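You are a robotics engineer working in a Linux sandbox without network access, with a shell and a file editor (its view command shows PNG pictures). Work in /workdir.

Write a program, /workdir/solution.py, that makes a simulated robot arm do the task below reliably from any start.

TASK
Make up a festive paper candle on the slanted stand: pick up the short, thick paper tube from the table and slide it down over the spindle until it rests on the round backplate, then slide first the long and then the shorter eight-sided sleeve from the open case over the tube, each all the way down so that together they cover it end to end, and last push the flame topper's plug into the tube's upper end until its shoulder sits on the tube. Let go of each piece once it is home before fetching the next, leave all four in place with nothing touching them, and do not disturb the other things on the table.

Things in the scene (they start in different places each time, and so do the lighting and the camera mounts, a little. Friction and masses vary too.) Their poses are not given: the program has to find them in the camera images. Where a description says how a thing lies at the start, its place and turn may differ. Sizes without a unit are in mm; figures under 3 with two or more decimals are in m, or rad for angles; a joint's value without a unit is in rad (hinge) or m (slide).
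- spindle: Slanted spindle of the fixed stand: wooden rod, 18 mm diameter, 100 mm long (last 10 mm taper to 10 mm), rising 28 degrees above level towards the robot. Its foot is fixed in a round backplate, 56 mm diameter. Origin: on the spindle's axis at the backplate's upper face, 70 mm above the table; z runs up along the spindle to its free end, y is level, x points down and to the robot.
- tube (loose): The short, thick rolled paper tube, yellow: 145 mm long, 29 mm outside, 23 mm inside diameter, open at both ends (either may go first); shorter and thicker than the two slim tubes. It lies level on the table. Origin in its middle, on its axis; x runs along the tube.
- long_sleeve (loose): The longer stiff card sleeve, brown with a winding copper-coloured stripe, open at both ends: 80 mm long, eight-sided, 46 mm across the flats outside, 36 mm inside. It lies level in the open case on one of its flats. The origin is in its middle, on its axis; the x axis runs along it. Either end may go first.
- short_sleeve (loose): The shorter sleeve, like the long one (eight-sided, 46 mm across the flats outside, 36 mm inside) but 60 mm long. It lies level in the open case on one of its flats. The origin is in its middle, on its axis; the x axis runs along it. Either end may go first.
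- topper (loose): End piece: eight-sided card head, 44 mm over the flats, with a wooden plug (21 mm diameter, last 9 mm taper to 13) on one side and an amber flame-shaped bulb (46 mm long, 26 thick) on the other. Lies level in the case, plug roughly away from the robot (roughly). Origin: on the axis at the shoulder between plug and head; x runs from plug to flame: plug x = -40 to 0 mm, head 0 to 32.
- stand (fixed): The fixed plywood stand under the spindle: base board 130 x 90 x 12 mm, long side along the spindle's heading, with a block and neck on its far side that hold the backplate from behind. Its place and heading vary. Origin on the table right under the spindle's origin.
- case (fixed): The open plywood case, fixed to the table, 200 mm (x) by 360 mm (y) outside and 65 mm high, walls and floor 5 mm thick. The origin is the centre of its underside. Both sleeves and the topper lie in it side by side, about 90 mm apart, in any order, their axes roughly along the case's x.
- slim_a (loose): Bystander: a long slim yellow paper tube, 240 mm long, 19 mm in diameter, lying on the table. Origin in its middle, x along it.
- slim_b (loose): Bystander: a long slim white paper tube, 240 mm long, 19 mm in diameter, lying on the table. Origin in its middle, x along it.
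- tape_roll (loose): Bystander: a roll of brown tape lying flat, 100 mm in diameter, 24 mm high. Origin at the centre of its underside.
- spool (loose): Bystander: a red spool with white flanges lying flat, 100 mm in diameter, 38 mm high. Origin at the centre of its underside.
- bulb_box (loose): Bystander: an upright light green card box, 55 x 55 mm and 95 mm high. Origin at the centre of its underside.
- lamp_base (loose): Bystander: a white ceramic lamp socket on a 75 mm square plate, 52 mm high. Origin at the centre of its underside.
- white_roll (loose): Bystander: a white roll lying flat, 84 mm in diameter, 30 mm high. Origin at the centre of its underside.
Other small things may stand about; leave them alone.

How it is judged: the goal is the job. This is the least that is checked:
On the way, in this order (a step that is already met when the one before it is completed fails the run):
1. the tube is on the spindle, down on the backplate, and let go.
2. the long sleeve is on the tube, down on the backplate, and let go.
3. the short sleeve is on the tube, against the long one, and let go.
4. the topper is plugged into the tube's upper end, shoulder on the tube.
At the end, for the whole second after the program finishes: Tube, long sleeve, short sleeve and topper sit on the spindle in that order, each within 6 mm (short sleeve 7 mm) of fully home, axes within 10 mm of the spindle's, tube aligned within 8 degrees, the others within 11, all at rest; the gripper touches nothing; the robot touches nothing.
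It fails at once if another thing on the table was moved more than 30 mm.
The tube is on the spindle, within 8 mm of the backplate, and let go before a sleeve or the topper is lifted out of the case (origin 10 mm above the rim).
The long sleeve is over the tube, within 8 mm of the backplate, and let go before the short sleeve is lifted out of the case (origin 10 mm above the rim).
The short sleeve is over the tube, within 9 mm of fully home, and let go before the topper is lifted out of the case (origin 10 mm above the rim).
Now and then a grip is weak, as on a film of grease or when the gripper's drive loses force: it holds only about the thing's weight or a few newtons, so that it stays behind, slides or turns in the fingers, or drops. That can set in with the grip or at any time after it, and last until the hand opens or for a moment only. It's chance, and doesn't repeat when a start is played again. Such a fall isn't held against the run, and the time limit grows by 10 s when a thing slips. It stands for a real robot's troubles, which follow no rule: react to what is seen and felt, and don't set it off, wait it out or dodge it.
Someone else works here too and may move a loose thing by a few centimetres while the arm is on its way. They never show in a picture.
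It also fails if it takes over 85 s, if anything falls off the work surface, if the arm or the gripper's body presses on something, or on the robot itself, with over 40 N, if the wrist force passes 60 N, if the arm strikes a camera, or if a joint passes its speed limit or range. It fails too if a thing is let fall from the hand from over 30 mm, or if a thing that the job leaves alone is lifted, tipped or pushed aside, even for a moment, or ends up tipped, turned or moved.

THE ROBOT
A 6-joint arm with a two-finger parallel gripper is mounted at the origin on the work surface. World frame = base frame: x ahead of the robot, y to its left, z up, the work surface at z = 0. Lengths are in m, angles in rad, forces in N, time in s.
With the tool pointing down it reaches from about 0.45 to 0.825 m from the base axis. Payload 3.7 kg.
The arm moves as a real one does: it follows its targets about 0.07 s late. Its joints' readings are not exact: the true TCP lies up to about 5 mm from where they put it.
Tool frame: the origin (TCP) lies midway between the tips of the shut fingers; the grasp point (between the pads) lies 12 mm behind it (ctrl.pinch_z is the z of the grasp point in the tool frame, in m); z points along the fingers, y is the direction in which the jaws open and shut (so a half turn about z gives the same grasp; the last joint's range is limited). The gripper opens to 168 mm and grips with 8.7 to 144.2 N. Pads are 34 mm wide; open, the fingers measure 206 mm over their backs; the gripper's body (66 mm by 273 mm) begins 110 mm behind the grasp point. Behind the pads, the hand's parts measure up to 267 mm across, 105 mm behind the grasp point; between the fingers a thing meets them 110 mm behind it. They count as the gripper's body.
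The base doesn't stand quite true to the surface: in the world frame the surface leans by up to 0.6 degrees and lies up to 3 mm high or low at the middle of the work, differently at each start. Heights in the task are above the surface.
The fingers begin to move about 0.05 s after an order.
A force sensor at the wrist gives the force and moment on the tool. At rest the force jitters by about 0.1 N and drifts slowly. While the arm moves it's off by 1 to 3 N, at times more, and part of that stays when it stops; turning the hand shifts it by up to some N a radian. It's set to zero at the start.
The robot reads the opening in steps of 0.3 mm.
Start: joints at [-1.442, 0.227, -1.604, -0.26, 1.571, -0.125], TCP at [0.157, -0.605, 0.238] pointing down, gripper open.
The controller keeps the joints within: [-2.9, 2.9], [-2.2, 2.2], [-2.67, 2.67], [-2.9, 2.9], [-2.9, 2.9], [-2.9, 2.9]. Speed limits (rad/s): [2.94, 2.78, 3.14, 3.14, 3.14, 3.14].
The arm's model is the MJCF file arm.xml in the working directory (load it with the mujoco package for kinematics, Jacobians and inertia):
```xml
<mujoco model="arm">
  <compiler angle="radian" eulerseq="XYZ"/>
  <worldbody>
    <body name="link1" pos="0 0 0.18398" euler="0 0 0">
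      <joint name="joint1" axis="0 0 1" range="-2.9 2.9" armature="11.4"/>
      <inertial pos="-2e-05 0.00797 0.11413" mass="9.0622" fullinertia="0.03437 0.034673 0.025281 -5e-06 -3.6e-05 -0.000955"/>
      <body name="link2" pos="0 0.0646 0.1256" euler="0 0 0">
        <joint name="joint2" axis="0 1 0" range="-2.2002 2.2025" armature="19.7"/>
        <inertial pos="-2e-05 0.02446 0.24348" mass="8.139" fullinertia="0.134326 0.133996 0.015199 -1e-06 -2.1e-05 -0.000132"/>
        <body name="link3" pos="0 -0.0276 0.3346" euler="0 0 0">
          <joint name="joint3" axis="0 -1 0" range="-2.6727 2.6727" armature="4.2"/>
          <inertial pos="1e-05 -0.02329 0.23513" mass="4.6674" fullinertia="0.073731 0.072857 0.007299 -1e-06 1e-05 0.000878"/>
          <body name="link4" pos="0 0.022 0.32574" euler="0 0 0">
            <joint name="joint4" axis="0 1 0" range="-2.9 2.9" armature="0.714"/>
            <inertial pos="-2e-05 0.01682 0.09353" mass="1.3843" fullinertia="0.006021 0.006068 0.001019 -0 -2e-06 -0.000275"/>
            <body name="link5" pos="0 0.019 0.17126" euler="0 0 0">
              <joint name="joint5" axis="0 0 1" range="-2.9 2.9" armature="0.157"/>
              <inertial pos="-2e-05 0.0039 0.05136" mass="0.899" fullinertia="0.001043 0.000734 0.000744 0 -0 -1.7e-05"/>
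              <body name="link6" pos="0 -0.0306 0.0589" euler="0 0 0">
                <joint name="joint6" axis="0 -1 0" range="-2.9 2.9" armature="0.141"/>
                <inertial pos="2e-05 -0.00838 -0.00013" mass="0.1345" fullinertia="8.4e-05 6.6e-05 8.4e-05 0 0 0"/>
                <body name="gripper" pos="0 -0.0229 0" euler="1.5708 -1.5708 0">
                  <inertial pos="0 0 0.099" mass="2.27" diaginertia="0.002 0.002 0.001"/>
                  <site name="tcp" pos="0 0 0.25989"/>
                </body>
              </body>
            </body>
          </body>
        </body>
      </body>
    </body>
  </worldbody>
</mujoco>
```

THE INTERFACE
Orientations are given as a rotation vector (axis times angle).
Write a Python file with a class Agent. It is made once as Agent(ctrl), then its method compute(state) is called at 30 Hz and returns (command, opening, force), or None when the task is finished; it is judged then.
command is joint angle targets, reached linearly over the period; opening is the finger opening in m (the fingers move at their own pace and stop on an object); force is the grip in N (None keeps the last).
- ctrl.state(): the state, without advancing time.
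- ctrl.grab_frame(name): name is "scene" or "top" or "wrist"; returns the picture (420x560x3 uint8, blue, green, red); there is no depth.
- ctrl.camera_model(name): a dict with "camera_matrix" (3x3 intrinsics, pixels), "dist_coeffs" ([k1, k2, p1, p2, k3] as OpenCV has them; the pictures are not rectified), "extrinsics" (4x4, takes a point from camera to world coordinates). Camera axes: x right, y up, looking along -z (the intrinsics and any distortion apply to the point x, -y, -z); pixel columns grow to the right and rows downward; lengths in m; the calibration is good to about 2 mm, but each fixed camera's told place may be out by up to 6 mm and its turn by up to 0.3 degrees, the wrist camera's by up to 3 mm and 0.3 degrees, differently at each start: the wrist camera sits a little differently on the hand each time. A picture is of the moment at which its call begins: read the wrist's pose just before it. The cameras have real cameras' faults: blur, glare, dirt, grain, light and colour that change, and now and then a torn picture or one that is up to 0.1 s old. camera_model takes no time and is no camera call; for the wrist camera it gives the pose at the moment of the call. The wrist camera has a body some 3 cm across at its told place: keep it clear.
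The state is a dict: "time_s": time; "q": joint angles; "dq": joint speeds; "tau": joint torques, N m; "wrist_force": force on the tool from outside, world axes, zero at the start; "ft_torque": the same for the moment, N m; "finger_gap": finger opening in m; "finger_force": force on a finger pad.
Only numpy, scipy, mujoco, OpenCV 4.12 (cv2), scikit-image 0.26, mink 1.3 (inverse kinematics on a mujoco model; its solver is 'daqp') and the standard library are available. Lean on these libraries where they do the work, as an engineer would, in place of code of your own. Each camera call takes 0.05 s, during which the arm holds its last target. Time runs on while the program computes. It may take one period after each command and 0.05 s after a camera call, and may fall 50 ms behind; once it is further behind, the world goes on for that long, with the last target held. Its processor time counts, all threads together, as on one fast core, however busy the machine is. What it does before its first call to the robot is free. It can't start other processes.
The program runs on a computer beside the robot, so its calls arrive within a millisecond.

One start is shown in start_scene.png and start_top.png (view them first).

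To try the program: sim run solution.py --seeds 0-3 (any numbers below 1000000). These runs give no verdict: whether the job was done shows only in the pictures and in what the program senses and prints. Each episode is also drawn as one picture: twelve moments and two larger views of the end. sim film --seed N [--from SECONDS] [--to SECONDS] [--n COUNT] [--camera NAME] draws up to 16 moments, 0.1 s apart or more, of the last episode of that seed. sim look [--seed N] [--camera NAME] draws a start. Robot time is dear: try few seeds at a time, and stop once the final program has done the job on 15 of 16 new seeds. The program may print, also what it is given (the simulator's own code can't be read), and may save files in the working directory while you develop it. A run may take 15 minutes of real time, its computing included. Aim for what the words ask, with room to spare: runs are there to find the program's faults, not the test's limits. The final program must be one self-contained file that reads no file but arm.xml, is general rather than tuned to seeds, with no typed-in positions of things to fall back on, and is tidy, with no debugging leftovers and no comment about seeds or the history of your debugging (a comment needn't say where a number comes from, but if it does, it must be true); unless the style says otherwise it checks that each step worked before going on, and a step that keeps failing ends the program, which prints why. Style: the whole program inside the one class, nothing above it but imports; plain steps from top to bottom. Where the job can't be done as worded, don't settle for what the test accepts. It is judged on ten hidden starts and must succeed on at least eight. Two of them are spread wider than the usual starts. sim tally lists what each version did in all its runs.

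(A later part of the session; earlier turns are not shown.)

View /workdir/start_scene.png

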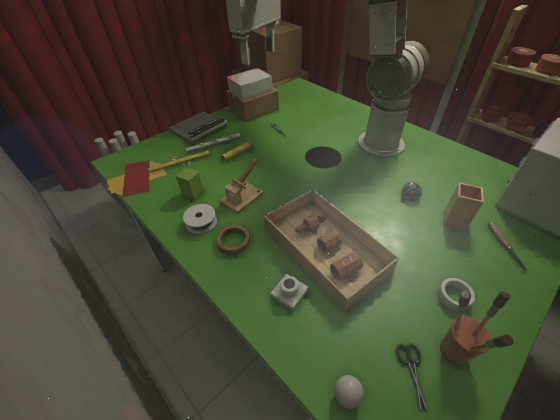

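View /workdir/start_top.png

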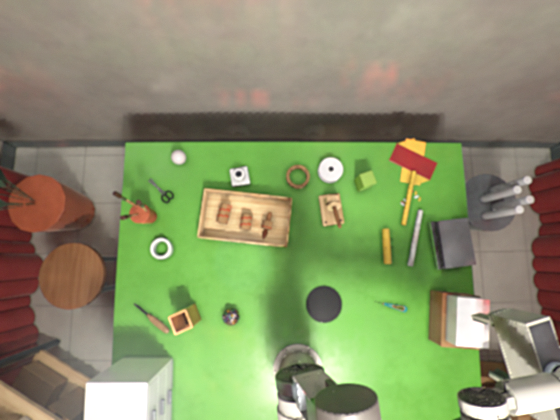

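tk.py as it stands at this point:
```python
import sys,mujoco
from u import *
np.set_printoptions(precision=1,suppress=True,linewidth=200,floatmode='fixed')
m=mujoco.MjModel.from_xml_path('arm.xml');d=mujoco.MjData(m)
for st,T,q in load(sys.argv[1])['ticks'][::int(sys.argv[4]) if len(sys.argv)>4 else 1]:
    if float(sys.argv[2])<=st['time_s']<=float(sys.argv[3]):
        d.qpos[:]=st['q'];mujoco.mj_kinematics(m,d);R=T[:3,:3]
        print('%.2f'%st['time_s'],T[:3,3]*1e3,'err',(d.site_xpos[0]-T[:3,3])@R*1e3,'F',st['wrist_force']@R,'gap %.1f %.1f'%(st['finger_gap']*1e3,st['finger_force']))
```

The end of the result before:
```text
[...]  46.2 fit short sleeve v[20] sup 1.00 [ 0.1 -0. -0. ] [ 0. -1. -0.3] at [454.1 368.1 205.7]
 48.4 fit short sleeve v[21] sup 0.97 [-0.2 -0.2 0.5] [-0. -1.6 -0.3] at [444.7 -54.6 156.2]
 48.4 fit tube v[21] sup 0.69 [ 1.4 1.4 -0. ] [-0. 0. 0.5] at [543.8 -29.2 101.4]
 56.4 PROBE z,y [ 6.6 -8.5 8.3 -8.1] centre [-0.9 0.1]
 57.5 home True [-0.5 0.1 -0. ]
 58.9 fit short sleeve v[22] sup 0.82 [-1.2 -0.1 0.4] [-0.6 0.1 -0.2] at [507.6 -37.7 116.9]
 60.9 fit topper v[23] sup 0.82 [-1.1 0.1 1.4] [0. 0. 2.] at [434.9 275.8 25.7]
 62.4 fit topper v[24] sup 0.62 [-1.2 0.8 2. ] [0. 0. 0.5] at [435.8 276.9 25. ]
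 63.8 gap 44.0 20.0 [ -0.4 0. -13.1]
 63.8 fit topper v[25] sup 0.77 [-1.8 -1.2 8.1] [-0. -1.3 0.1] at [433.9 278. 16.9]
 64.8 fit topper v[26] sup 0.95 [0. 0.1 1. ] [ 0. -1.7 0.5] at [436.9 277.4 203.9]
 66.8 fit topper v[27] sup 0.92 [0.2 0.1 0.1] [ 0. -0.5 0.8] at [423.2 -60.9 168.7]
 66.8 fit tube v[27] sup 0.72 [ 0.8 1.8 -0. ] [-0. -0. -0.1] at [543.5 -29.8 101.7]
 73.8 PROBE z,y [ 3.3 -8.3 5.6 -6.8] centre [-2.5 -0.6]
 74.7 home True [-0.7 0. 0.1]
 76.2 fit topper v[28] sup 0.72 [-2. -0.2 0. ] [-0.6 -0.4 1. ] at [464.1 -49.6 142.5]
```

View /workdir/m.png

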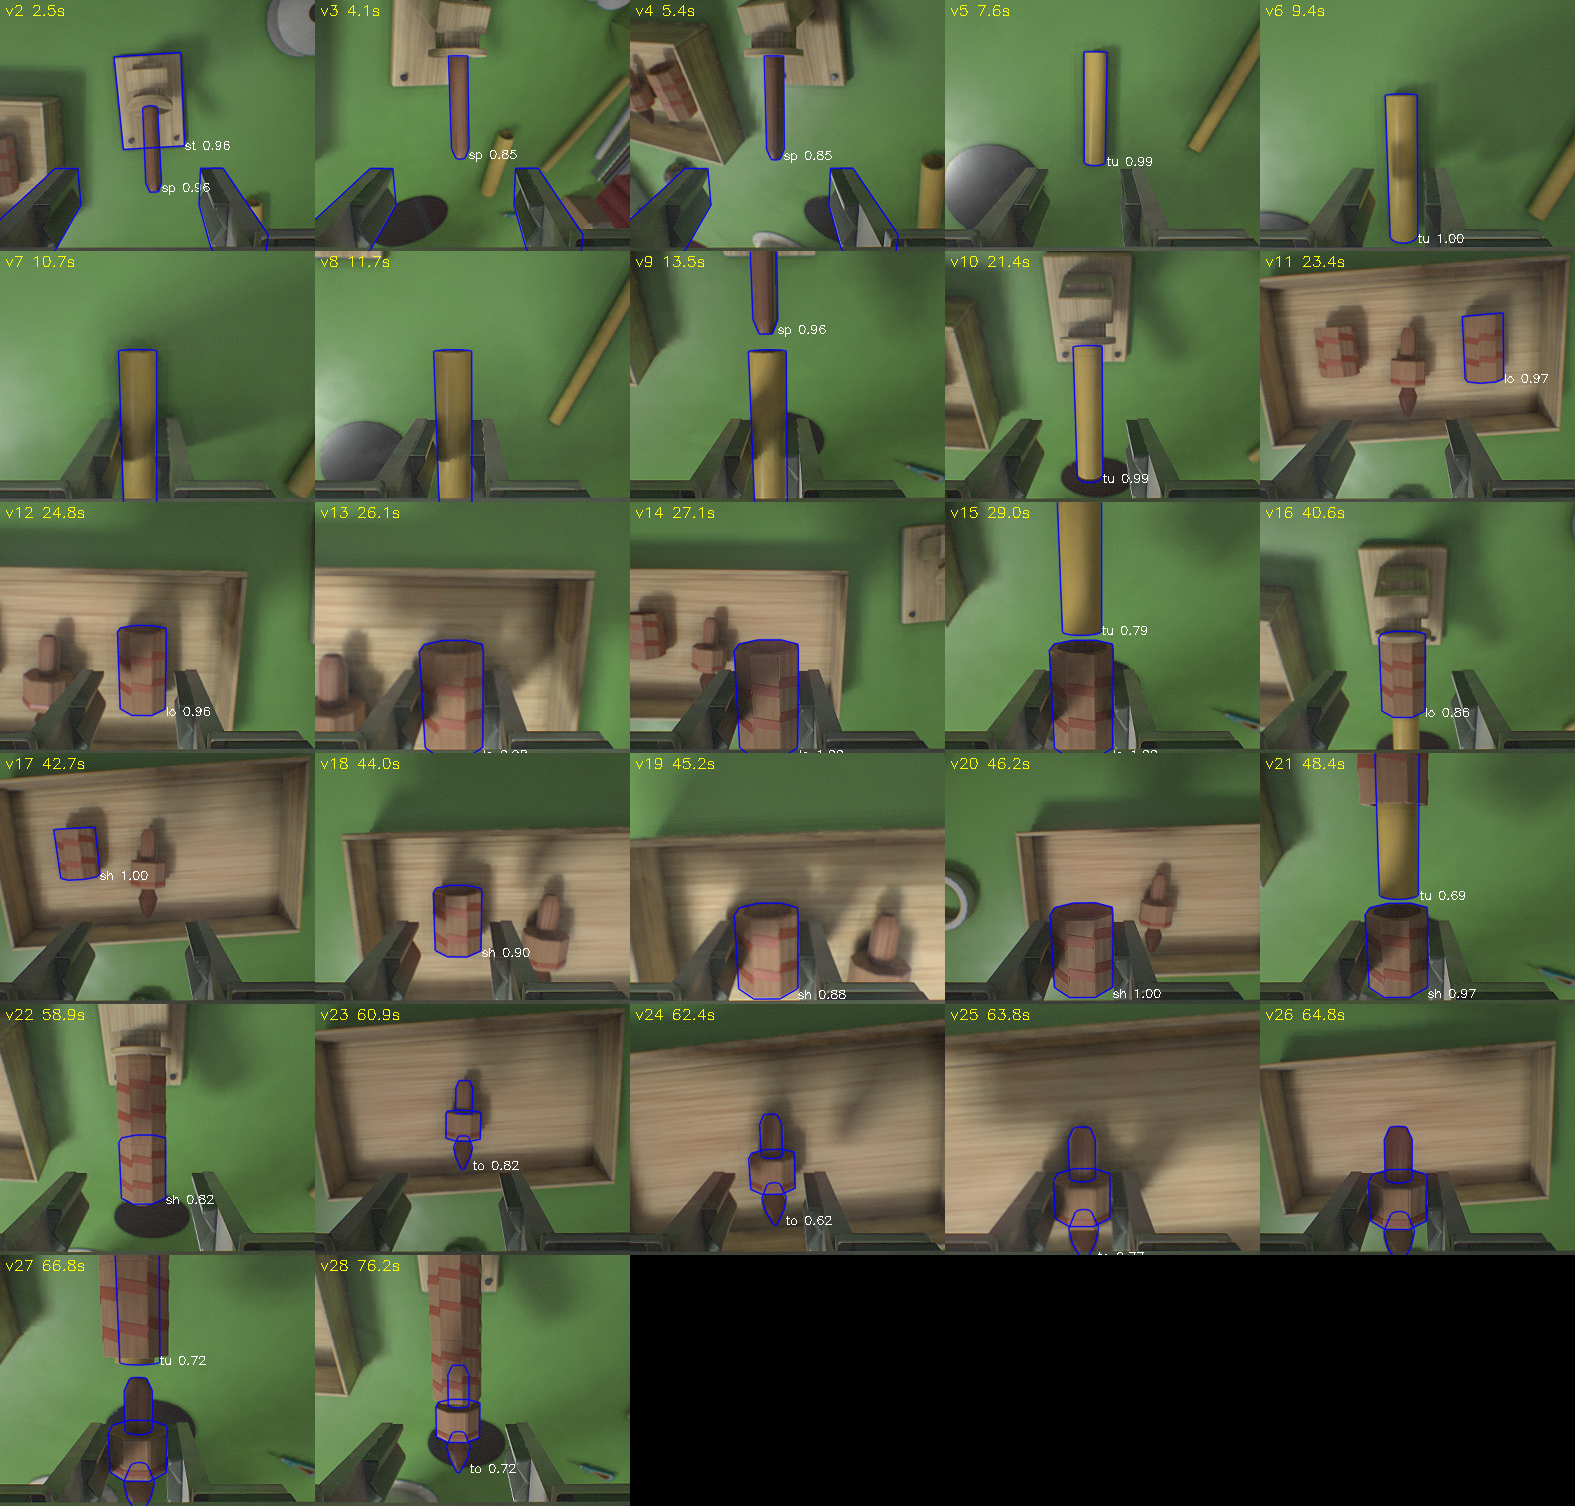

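```bash
cd /workdir; mv nt.py notes.py; python tk.py 1 19.2 20.6; echo; python tk.py 1 37.3 39.9 2; echo; python tk.py 1 12.8 15 2
```

View /workdir/pics/film_23_1.png

```text
19.21 [532.8 -30.8 104.1] err [-13.1   0.3   1.0] F [ 3.7 -3.0  0.7] gap 27.7 20.0
19.24 [534.7 -30.3 103.0] err [-10.1   0.3   1.1] F [ 5.2 -3.1  0.3] gap 27.7 20.0
19.27 [535.8 -30.0 102.4] err [-6.9  0.3  1.2] F [ 5.5 -3.0  0.3] gap 27.7 20.0
19.31 [536.3 -29.8 102.1] err [-3.9  0.4  1.3] F [ 5.4 -2.9  0.7] gap 27.7 20.0
19.34 [536.3 -29.8 102.1] err [-1.6  0.4  1.3] F [ 5.0 -3.4  1.1] gap 27.7 20.0
19.38 [536.7 -29.7 101.9] err [-0.6  0.3  1.3] F [ 4.6 -3.1  1.0] gap 27.7 20.0
19.41 [537.0 -29.6 101.7] err [-0.5  0.3  1.0] F [ 4.0 -3.2  1.1] gap 27.7 20.0
19.44 [537.3 -29.5 101.6] err [-0.8  0.4  0.7] F [ 2.7 -3.3  0.4] gap 27.7 20.0
19.48 [537.7 -29.4 101.4] err [-1.2  0.4  0.4] F [ 2.3 -3.3  0.4] gap 27.7 20.0
19.51 [538.0 -29.4 101.2] err [-1.4  0.3  0.1] F [ 2.6 -3.4  1.0] gap 27.7 20.0
19.54 [538.3 -29.3 101.0] err [-1.6  0.4 -0.3] F [ 2.5 -3.0  1.1] gap 27.7 20.0
19.57 [538.6 -29.2 100.8] err [-1.7  0.4 -0.9] F [ 2.6 -3.4  0.5] gap 27.7 20.0
19.61 [539.0 -29.1 100.6] err [-1.7  0.5 -1.3] F [ 2.3 -3.3  0.3] gap 27.7 20.0
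19.64 [539.3 -29.0 100.5] err [-1.6  0.5 -1.6] F [ 2.0 -3.1  0.2] gap 27.7 20.0
19.68 [539.6 -28.9 100.3] err [-1.5  0.5 -1.7] F [ 2.1 -3.3  0.3] gap 27.7 20.0
19.71 [540.0 -28.8 100.1] err [-1.5  0.5 -1.6] F [ 2.2 -3.1  0.4] gap 27.7 20.0
19.74 [540.3 -28.7  99.9] err [-1.5  0.4 -1.3] F [ 2.3 -3.2  0.5] gap 27.7 20.0
19.77 [540.6 -28.6  99.7] err [-1.4  0.3 -1.1] F [ 2.8 -2.9  0.7] gap 27.7 20.0
19.81 [541.0 -28.5  99.5] err [-1.4  0.2 -0.7] F [ 2.8 -2.9  0.6] gap 27.7 20.0
19.84 [541.3 -28.4  99.4] err [-1.3  0.2 -0.5] F [ 2.7 -3.1  0.8] gap 27.7 20.0
19.88 [541.6 -28.4  99.2] err [-1.3  0.1 -0.3] F [ 2.8 -3.3  0.8] gap 27.7 20.0
19.91 [542.0 -28.3  99.0] err [-1.3  0.1 -0.1] F [ 2.8 -3.3  0.8] gap 27.7 20.0
19.94 [541.9 -28.3  99.0] err [-1.0  0.1  0.0] F [-10.4  -3.9  -2.3] gap 27.7 20.0
19.98 [541.9 -28.3  99.0] err [-0.9  0.1  0.3] F [-11.0  -3.7  -2.1] gap 27.7 20.0
20.01 [541.7 -28.4  99.1] err [-0.7  0.2  0.5] F [-13.0  -4.2  -2.9] gap 27.7 20.0
20.04 [541.5 -28.4  99.2] err [-0.5  0.2  0.6] F [-11.7  -3.8  -2.4] gap 27.7 20.0
20.07 [541.3 -28.5  99.3] err [-0.3  0.1  0.6] F [-11.4  -3.8  -2.2] gap 27.7 20.0
20.11 [541.2 -28.6  99.4] err [-0.1  0.1  0.5] F [-10.8  -4.0  -2.0] gap 27.7 20.0
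20.14 [541.1 -28.6  99.4] err [-0.0  0.1  0.5] F [-9.2 -4.0 -0.7] gap 27.7 20.0
20.18 [541.1 -28.6  99.4] err [-0.0  0.1  0.4] F [-5.6 -3.8  0.1] gap 27.7 20.0
20.21 [541.1 -28.6  99.4] err [-0.1  0.1  0.4] F [-1.7 -3.3  0.4] gap 27.7 20.0
20.24 [541.1 -28.6  99.4] err [-0.1  0.1  0.4] F [-0.2 -3.1  0.6] gap 27.7 20.0
20.27 [541.1 -28.6  99.4] err [-0.0  0.1  0.3] F [ 2.7 -3.7  0.3] gap 28.2 0.0
20.31 [541.1 -28.6  99.4] err [ 0.2 -0.1  0.2] F [ 2.6 -3.4  0.3] gap 31.1 0.0
20.34 [541.1 -28.6  99.4] err [ 0.3 -0.1  0.1] F [ 2.6 -3.5  0.1] gap 35.0 0.0
20.38 [541.1 -28.6  99.4] err [ 0.3 -0.1  0.0] F [ 2.4 -3.3  0.1] gap 39.6 0.0
20.41 [541.1 -28.6  99.4] err [ 0.3 -0.1  0.0] F [ 2.5 -3.4  0.2] gap 44.5 0.0
20.44 [541.1 -28.6  99.4] err [ 0.2 -0.1 -0.0] F [ 2.6 -3.5  0.2] gap 49.7 0.0
20.48 [541.1 -28.6  99.4] err [ 0.2 -0.1 -0.0] F [ 2.5 -3.5  0.3] gap 54.6 0.0
20.51 [541.1 -28.6  99.5] err [ 0.2 -0.1  0.1] F [ 2.6 -3.4  0.2] gap 59.8 0.0
20.54 [541.4 -28.5 100.0] err [ 0.1 -0.1  0.6] F [ 2.5 -3.4  0.2] gap 64.5 0.0
20.57 [542.1 -28.3 101.3] err [ 0.1 -0.1  2.1] F [ 2.5 -3.4  0.4] gap 66.8 0.0

37.33 [467.2 -49.0 128.2] err [-7.9 -0.2  0.3] F [ 0.9 -3.7  0.7] gap 45.8 20.0
37.39 [476.8 -46.3 122.9] err [-15.3   0.4   0.1] F [ 0.2 -4.6  0.1] gap 45.8 20.0
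37.46 [490.1 -42.6 115.5] err [-22.3   0.7  -0.0] F [ 0.0 -3.5 -0.2] gap 45.8 20.0
37.52 [505.7 -38.3 106.9] err [-27.1   0.6  -0.0] F [ 1.3 -3.3  0.7] gap 45.8 20.0
37.59 [521.8 -33.8  98.0] err [-28.9   0.6  -0.0] F [ 2.3 -4.6 -0.7] gap 45.8 20.0
37.66 [536.4 -29.8  89.8] err [-27.2   0.7   0.1] F [ 3.5 -3.1  0.2] gap 45.8 20.0
37.73 [548.0 -26.6  83.4] err [-22.0   0.8   0.3] F [ 5.0 -4.0  0.7] gap 45.8 20.0
37.79 [555.5 -24.5  79.3] err [-14.8   0.8   0.5] F [ 5.5 -3.5  0.9] gap 45.8 20.0
37.86 [558.9 -23.6  77.4] err [-7.2  0.7  0.9] F [ 5.7 -2.7  0.5] gap 45.8 20.0
37.92 [559.5 -23.4  77.1] err [-1.3  0.6  1.2] F [ 5.1 -3.5  0.6] gap 45.8 20.0
37.99 [560.1 -23.2  76.7] err [-0.3  0.5  1.1] F [ 4.1 -3.5  1.4] gap 45.8 20.0
38.06 [560.8 -23.0  76.3] err [-1.2  0.5  0.5] F [ 2.3 -3.6  0.8] gap 45.8 20.0
38.12 [561.4 -22.9  76.0] err [-1.6  0.5 -0.3] F [ 2.2 -3.6  1.0] gap 45.8 20.0
38.19 [562.1 -22.7  75.6] err [-1.7  0.6 -1.5] F [ 2.8 -3.5  1.0] gap 45.8 20.0
38.26 [562.8 -22.5  75.2] err [-1.6  0.7 -2.1] F [ 2.7 -3.2  0.6] gap 45.8 20.0
38.33 [563.4 -22.3  74.9] err [-1.5  0.6 -1.7] F [ 2.4 -3.1  0.6] gap 45.8 20.0
38.39 [564.1 -22.1  74.5] err [-1.4  0.4 -1.0] F [ 1.0 -2.8  0.0] gap 45.8 20.0
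38.46 [564.7 -21.9  74.1] err [-1.4  0.3 -0.4] F [ 0.8 -3.5  0.0] gap 45.8 20.0
38.52 [565.4 -21.8  73.8] err [-1.3  0.3 -0.2] F [ 0.7 -3.1 -0.2] gap 45.8 20.0
38.59 [566.1 -21.6  73.4] err [-1.3  0.2 -0.1] F [ 0.9 -2.9  0.0] gap 45.8 20.0
38.66 [566.7 -21.4  73.0] err [-1.3  0.2 -0.1] F [ 0.6 -2.9  0.0] gap 45.8 20.0
38.73 [567.4 -21.2  72.7] err [-1.2  0.2 -0.1] F [ 0.4 -2.8  0.1] gap 45.8 20.0
38.79 [568.0 -21.0  72.3] err [-1.2  0.1 -0.1] F [ 0.5 -2.6 -0.1] gap 45.8 20.0
38.86 [568.7 -20.8  71.9] err [-1.2  0.1 -0.0] F [ 0.7 -2.6  0.4] gap 45.8 20.0
38.92 [569.4 -20.7  71.6] err [-1.2  0.1 -0.0] F [ 0.6 -2.7  0.3] gap 45.8 20.0
38.99 [570.0 -20.5  71.2] err [-1.2  0.0  0.0] F [ 0.5 -2.7  0.2] gap 45.8 20.0
39.06 [570.7 -20.3  70.8] err [-1.1  0.1  0.0] F [ 0.6 -2.8  0.4] gap 45.8 20.0
39.12 [571.4 -20.1  70.5] err [-1.1  0.0 -0.0] F [ 0.6 -2.8  0.1] gap 45.8 20.0
39.19 [571.2 -20.1  70.5] err [-0.7  0.1  0.2] F [-14.9  -4.3  -6.1] gap 45.8 20.0
39.26 [570.9 -20.3  70.7] err [-0.3  0.1  0.3] F [-15.1  -4.5  -5.1] gap 45.8 20.0
39.33 [570.6 -20.4  70.8] err [-0.0  0.0  0.2] F [-12.6  -4.0  -2.2] gap 45.8 20.0
39.39 [570.6 -20.4  70.8] err [-0.1  0.0  0.3] F [-5.4 -2.2 -1.9] gap 45.8 20.0
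39.46 [570.6 -20.4  70.8] err [ 0.0 -0.1  0.3] F [ 2.9 -3.7  0.0] gap 46.4 0.0
39.52 [570.6 -20.4  70.8] err [ 0.4 -0.3  0.1] F [ 2.5 -3.5 -0.0] gap 53.4 0.0
39.59 [570.6 -20.4  70.8] err [ 0.4 -0.3  0.1] F [ 2.4 -3.5 -0.1] gap 62.7 0.0
39.66 [570.6 -20.4  70.8] err [ 0.3 -0.3  0.2] F [ 2.3 -3.3  0.1] gap 73.0 0.0
39.73 [570.9 -20.3  71.4] err [ 0.3 -0.4  0.9] F [ 2.4 -3.5  0.1] gap 82.1 0.0
39.79 [572.7 -19.8  74.9] err [ 0.2 -0.4  4.7] F [ 2.7 -3.4  0.1] gap 85.0 0.0
39.86 [576.5 -18.7  82.2] err [-0.5 -0.6 11.7] F [ 1.9 -3.4  2.7] gap 85.7 0.0

12.86 [461.3 -50.6 181.3] err [  0.0   0.5 -13.1] F [ 2.7 -3.4 -1.8] gap 27.7 20.0
12.93 [456.4 -52.0 171.7] err [ -0.2   1.1 -17.4] F [ 2.8 -3.0 -2.8] gap 27.7 20.0
12.99 [451.7 -53.3 162.7] err [ -0.5   1.1 -17.4] F [ 2.8 -2.3 -0.8] gap 27.7 20.0
13.06 [448.3 -54.2 156.0] err [ -1.0   0.7 -13.2] F [ 2.5 -3.7  1.4] gap 27.7 20.0
13.12 [446.6 -54.7 152.7] err [-1.5  0.3 -6.9] F [ 2.8 -4.2  1.8] gap 27.7 20.0
13.19 [446.2 -54.8 152.1] err [-1.8 -0.0 -1.1] F [ 2.4 -3.8  3.1] gap 27.7 20.0
13.26 [446.2 -54.8 152.1] err [-1.5  0.0  0.8] F [ 3.1 -3.8  2.6] gap 27.7 20.0
13.32 [446.2 -54.8 152.1] err [-1.0  0.4  0.1] F [ 3.0 -3.5  0.6] gap 27.7 20.0
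13.39 [446.2 -54.8 152.1] err [-0.7  0.6 -0.5] F [ 2.7 -3.5  0.4] gap 27.7 20.0
13.46 [446.2 -54.8 152.1] err [-0.5  0.7 -0.7] F [ 2.7 -3.2  0.2] gap 27.7 20.0
13.57 [447.7 -54.4 151.3] err [-1.9  0.4 -0.2] F [ 2.3 -3.4  0.7] gap 27.7 20.0
13.64 [449.1 -54.0 150.5] err [-2.8  0.3 -0.2] F [ 2.2 -3.4  0.5] gap 27.7 20.0
13.71 [450.5 -53.6 149.7] err [-2.7  0.3 -0.0] F [ 2.7 -3.5  1.0] gap 27.7 20.0
13.78 [451.9 -53.2 149.0] err [-2.6  0.4  0.1] F [ 2.8 -3.1  0.5] gap 27.7 20.0
13.84 [453.3 -52.8 148.2] err [-2.5  0.3  0.2] F [ 3.0 -3.3  0.9] gap 27.7 20.0
13.91 [454.7 -52.4 147.4] err [-2.4  0.2  0.2] F [ 2.8 -3.3  0.7] gap 27.7 20.0
13.97 [456.1 -52.0 146.6] err [-2.4  0.1  0.2] F [ 2.7 -3.4  0.5] gap 27.7 20.0
14.04 [457.5 -51.7 145.8] err [-2.4  0.1  0.1] F [ 2.5 -3.2  0.4] gap 27.7 20.0
14.11 [458.9 -51.3 145.0] err [-2.4  0.1  0.1] F [ 2.6 -3.2  0.5] gap 27.7 20.0
14.18 [460.3 -50.9 144.3] err [-2.4  0.1  0.0] F [ 2.6 -3.4 -0.0] gap 27.7 20.0
14.24 [461.8 -50.5 143.5] err [-2.4  0.0  0.0] F [ 2.4 -3.4  0.2] gap 27.7 20.0
14.31 [463.2 -50.1 142.7] err [-2.4  0.0  0.0] F [ 2.6 -3.3  0.6] gap 27.7 20.0
14.38 [464.6 -49.7 141.9] err [-2.4  0.0  0.0] F [ 2.3 -3.4  0.5] gap 27.7 20.0
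14.44 [466.0 -49.3 141.1] err [-2.4  0.0  0.0] F [ 2.7 -3.6  1.0] gap 27.7 20.0
14.51 [467.4 -48.9 140.4] err [-2.4  0.0  0.0] F [ 2.8 -3.8  0.9] gap 27.7 20.0
14.57 [468.8 -48.5 139.6] err [-2.4  0.0  0.0] F [ 2.6 -3.8  0.7] gap 27.7 20.0
14.64 [470.2 -48.1 138.8] err [-2.4  0.0  0.0] F [ 2.6 -3.6  0.4] gap 27.7 20.0
14.71 [471.6 -47.7 138.0] err [-2.4  0.0  0.0] F [ 2.7 -3.5  0.6] gap 27.7 20.0
14.78 [473.0 -47.4 137.2] err [-2.4  0.0 -0.0] F [ 3.0 -3.3  0.7] gap 27.7 20.0
14.84 [474.4 -47.0 136.4] err [-2.4  0.0  0.0] F [ 2.6 -3.5  0.3] gap 27.7 20.0
14.91 [475.1 -46.8 136.1] err [-1.6 -0.0  0.0] F [ 2.5 -3.3  0.4] gap 27.7 20.0
14.97 [475.1 -46.8 136.1] err [-0.1 -0.0  0.1] F [ 3.4 -3.3  0.4] gap 27.7 20.0
```

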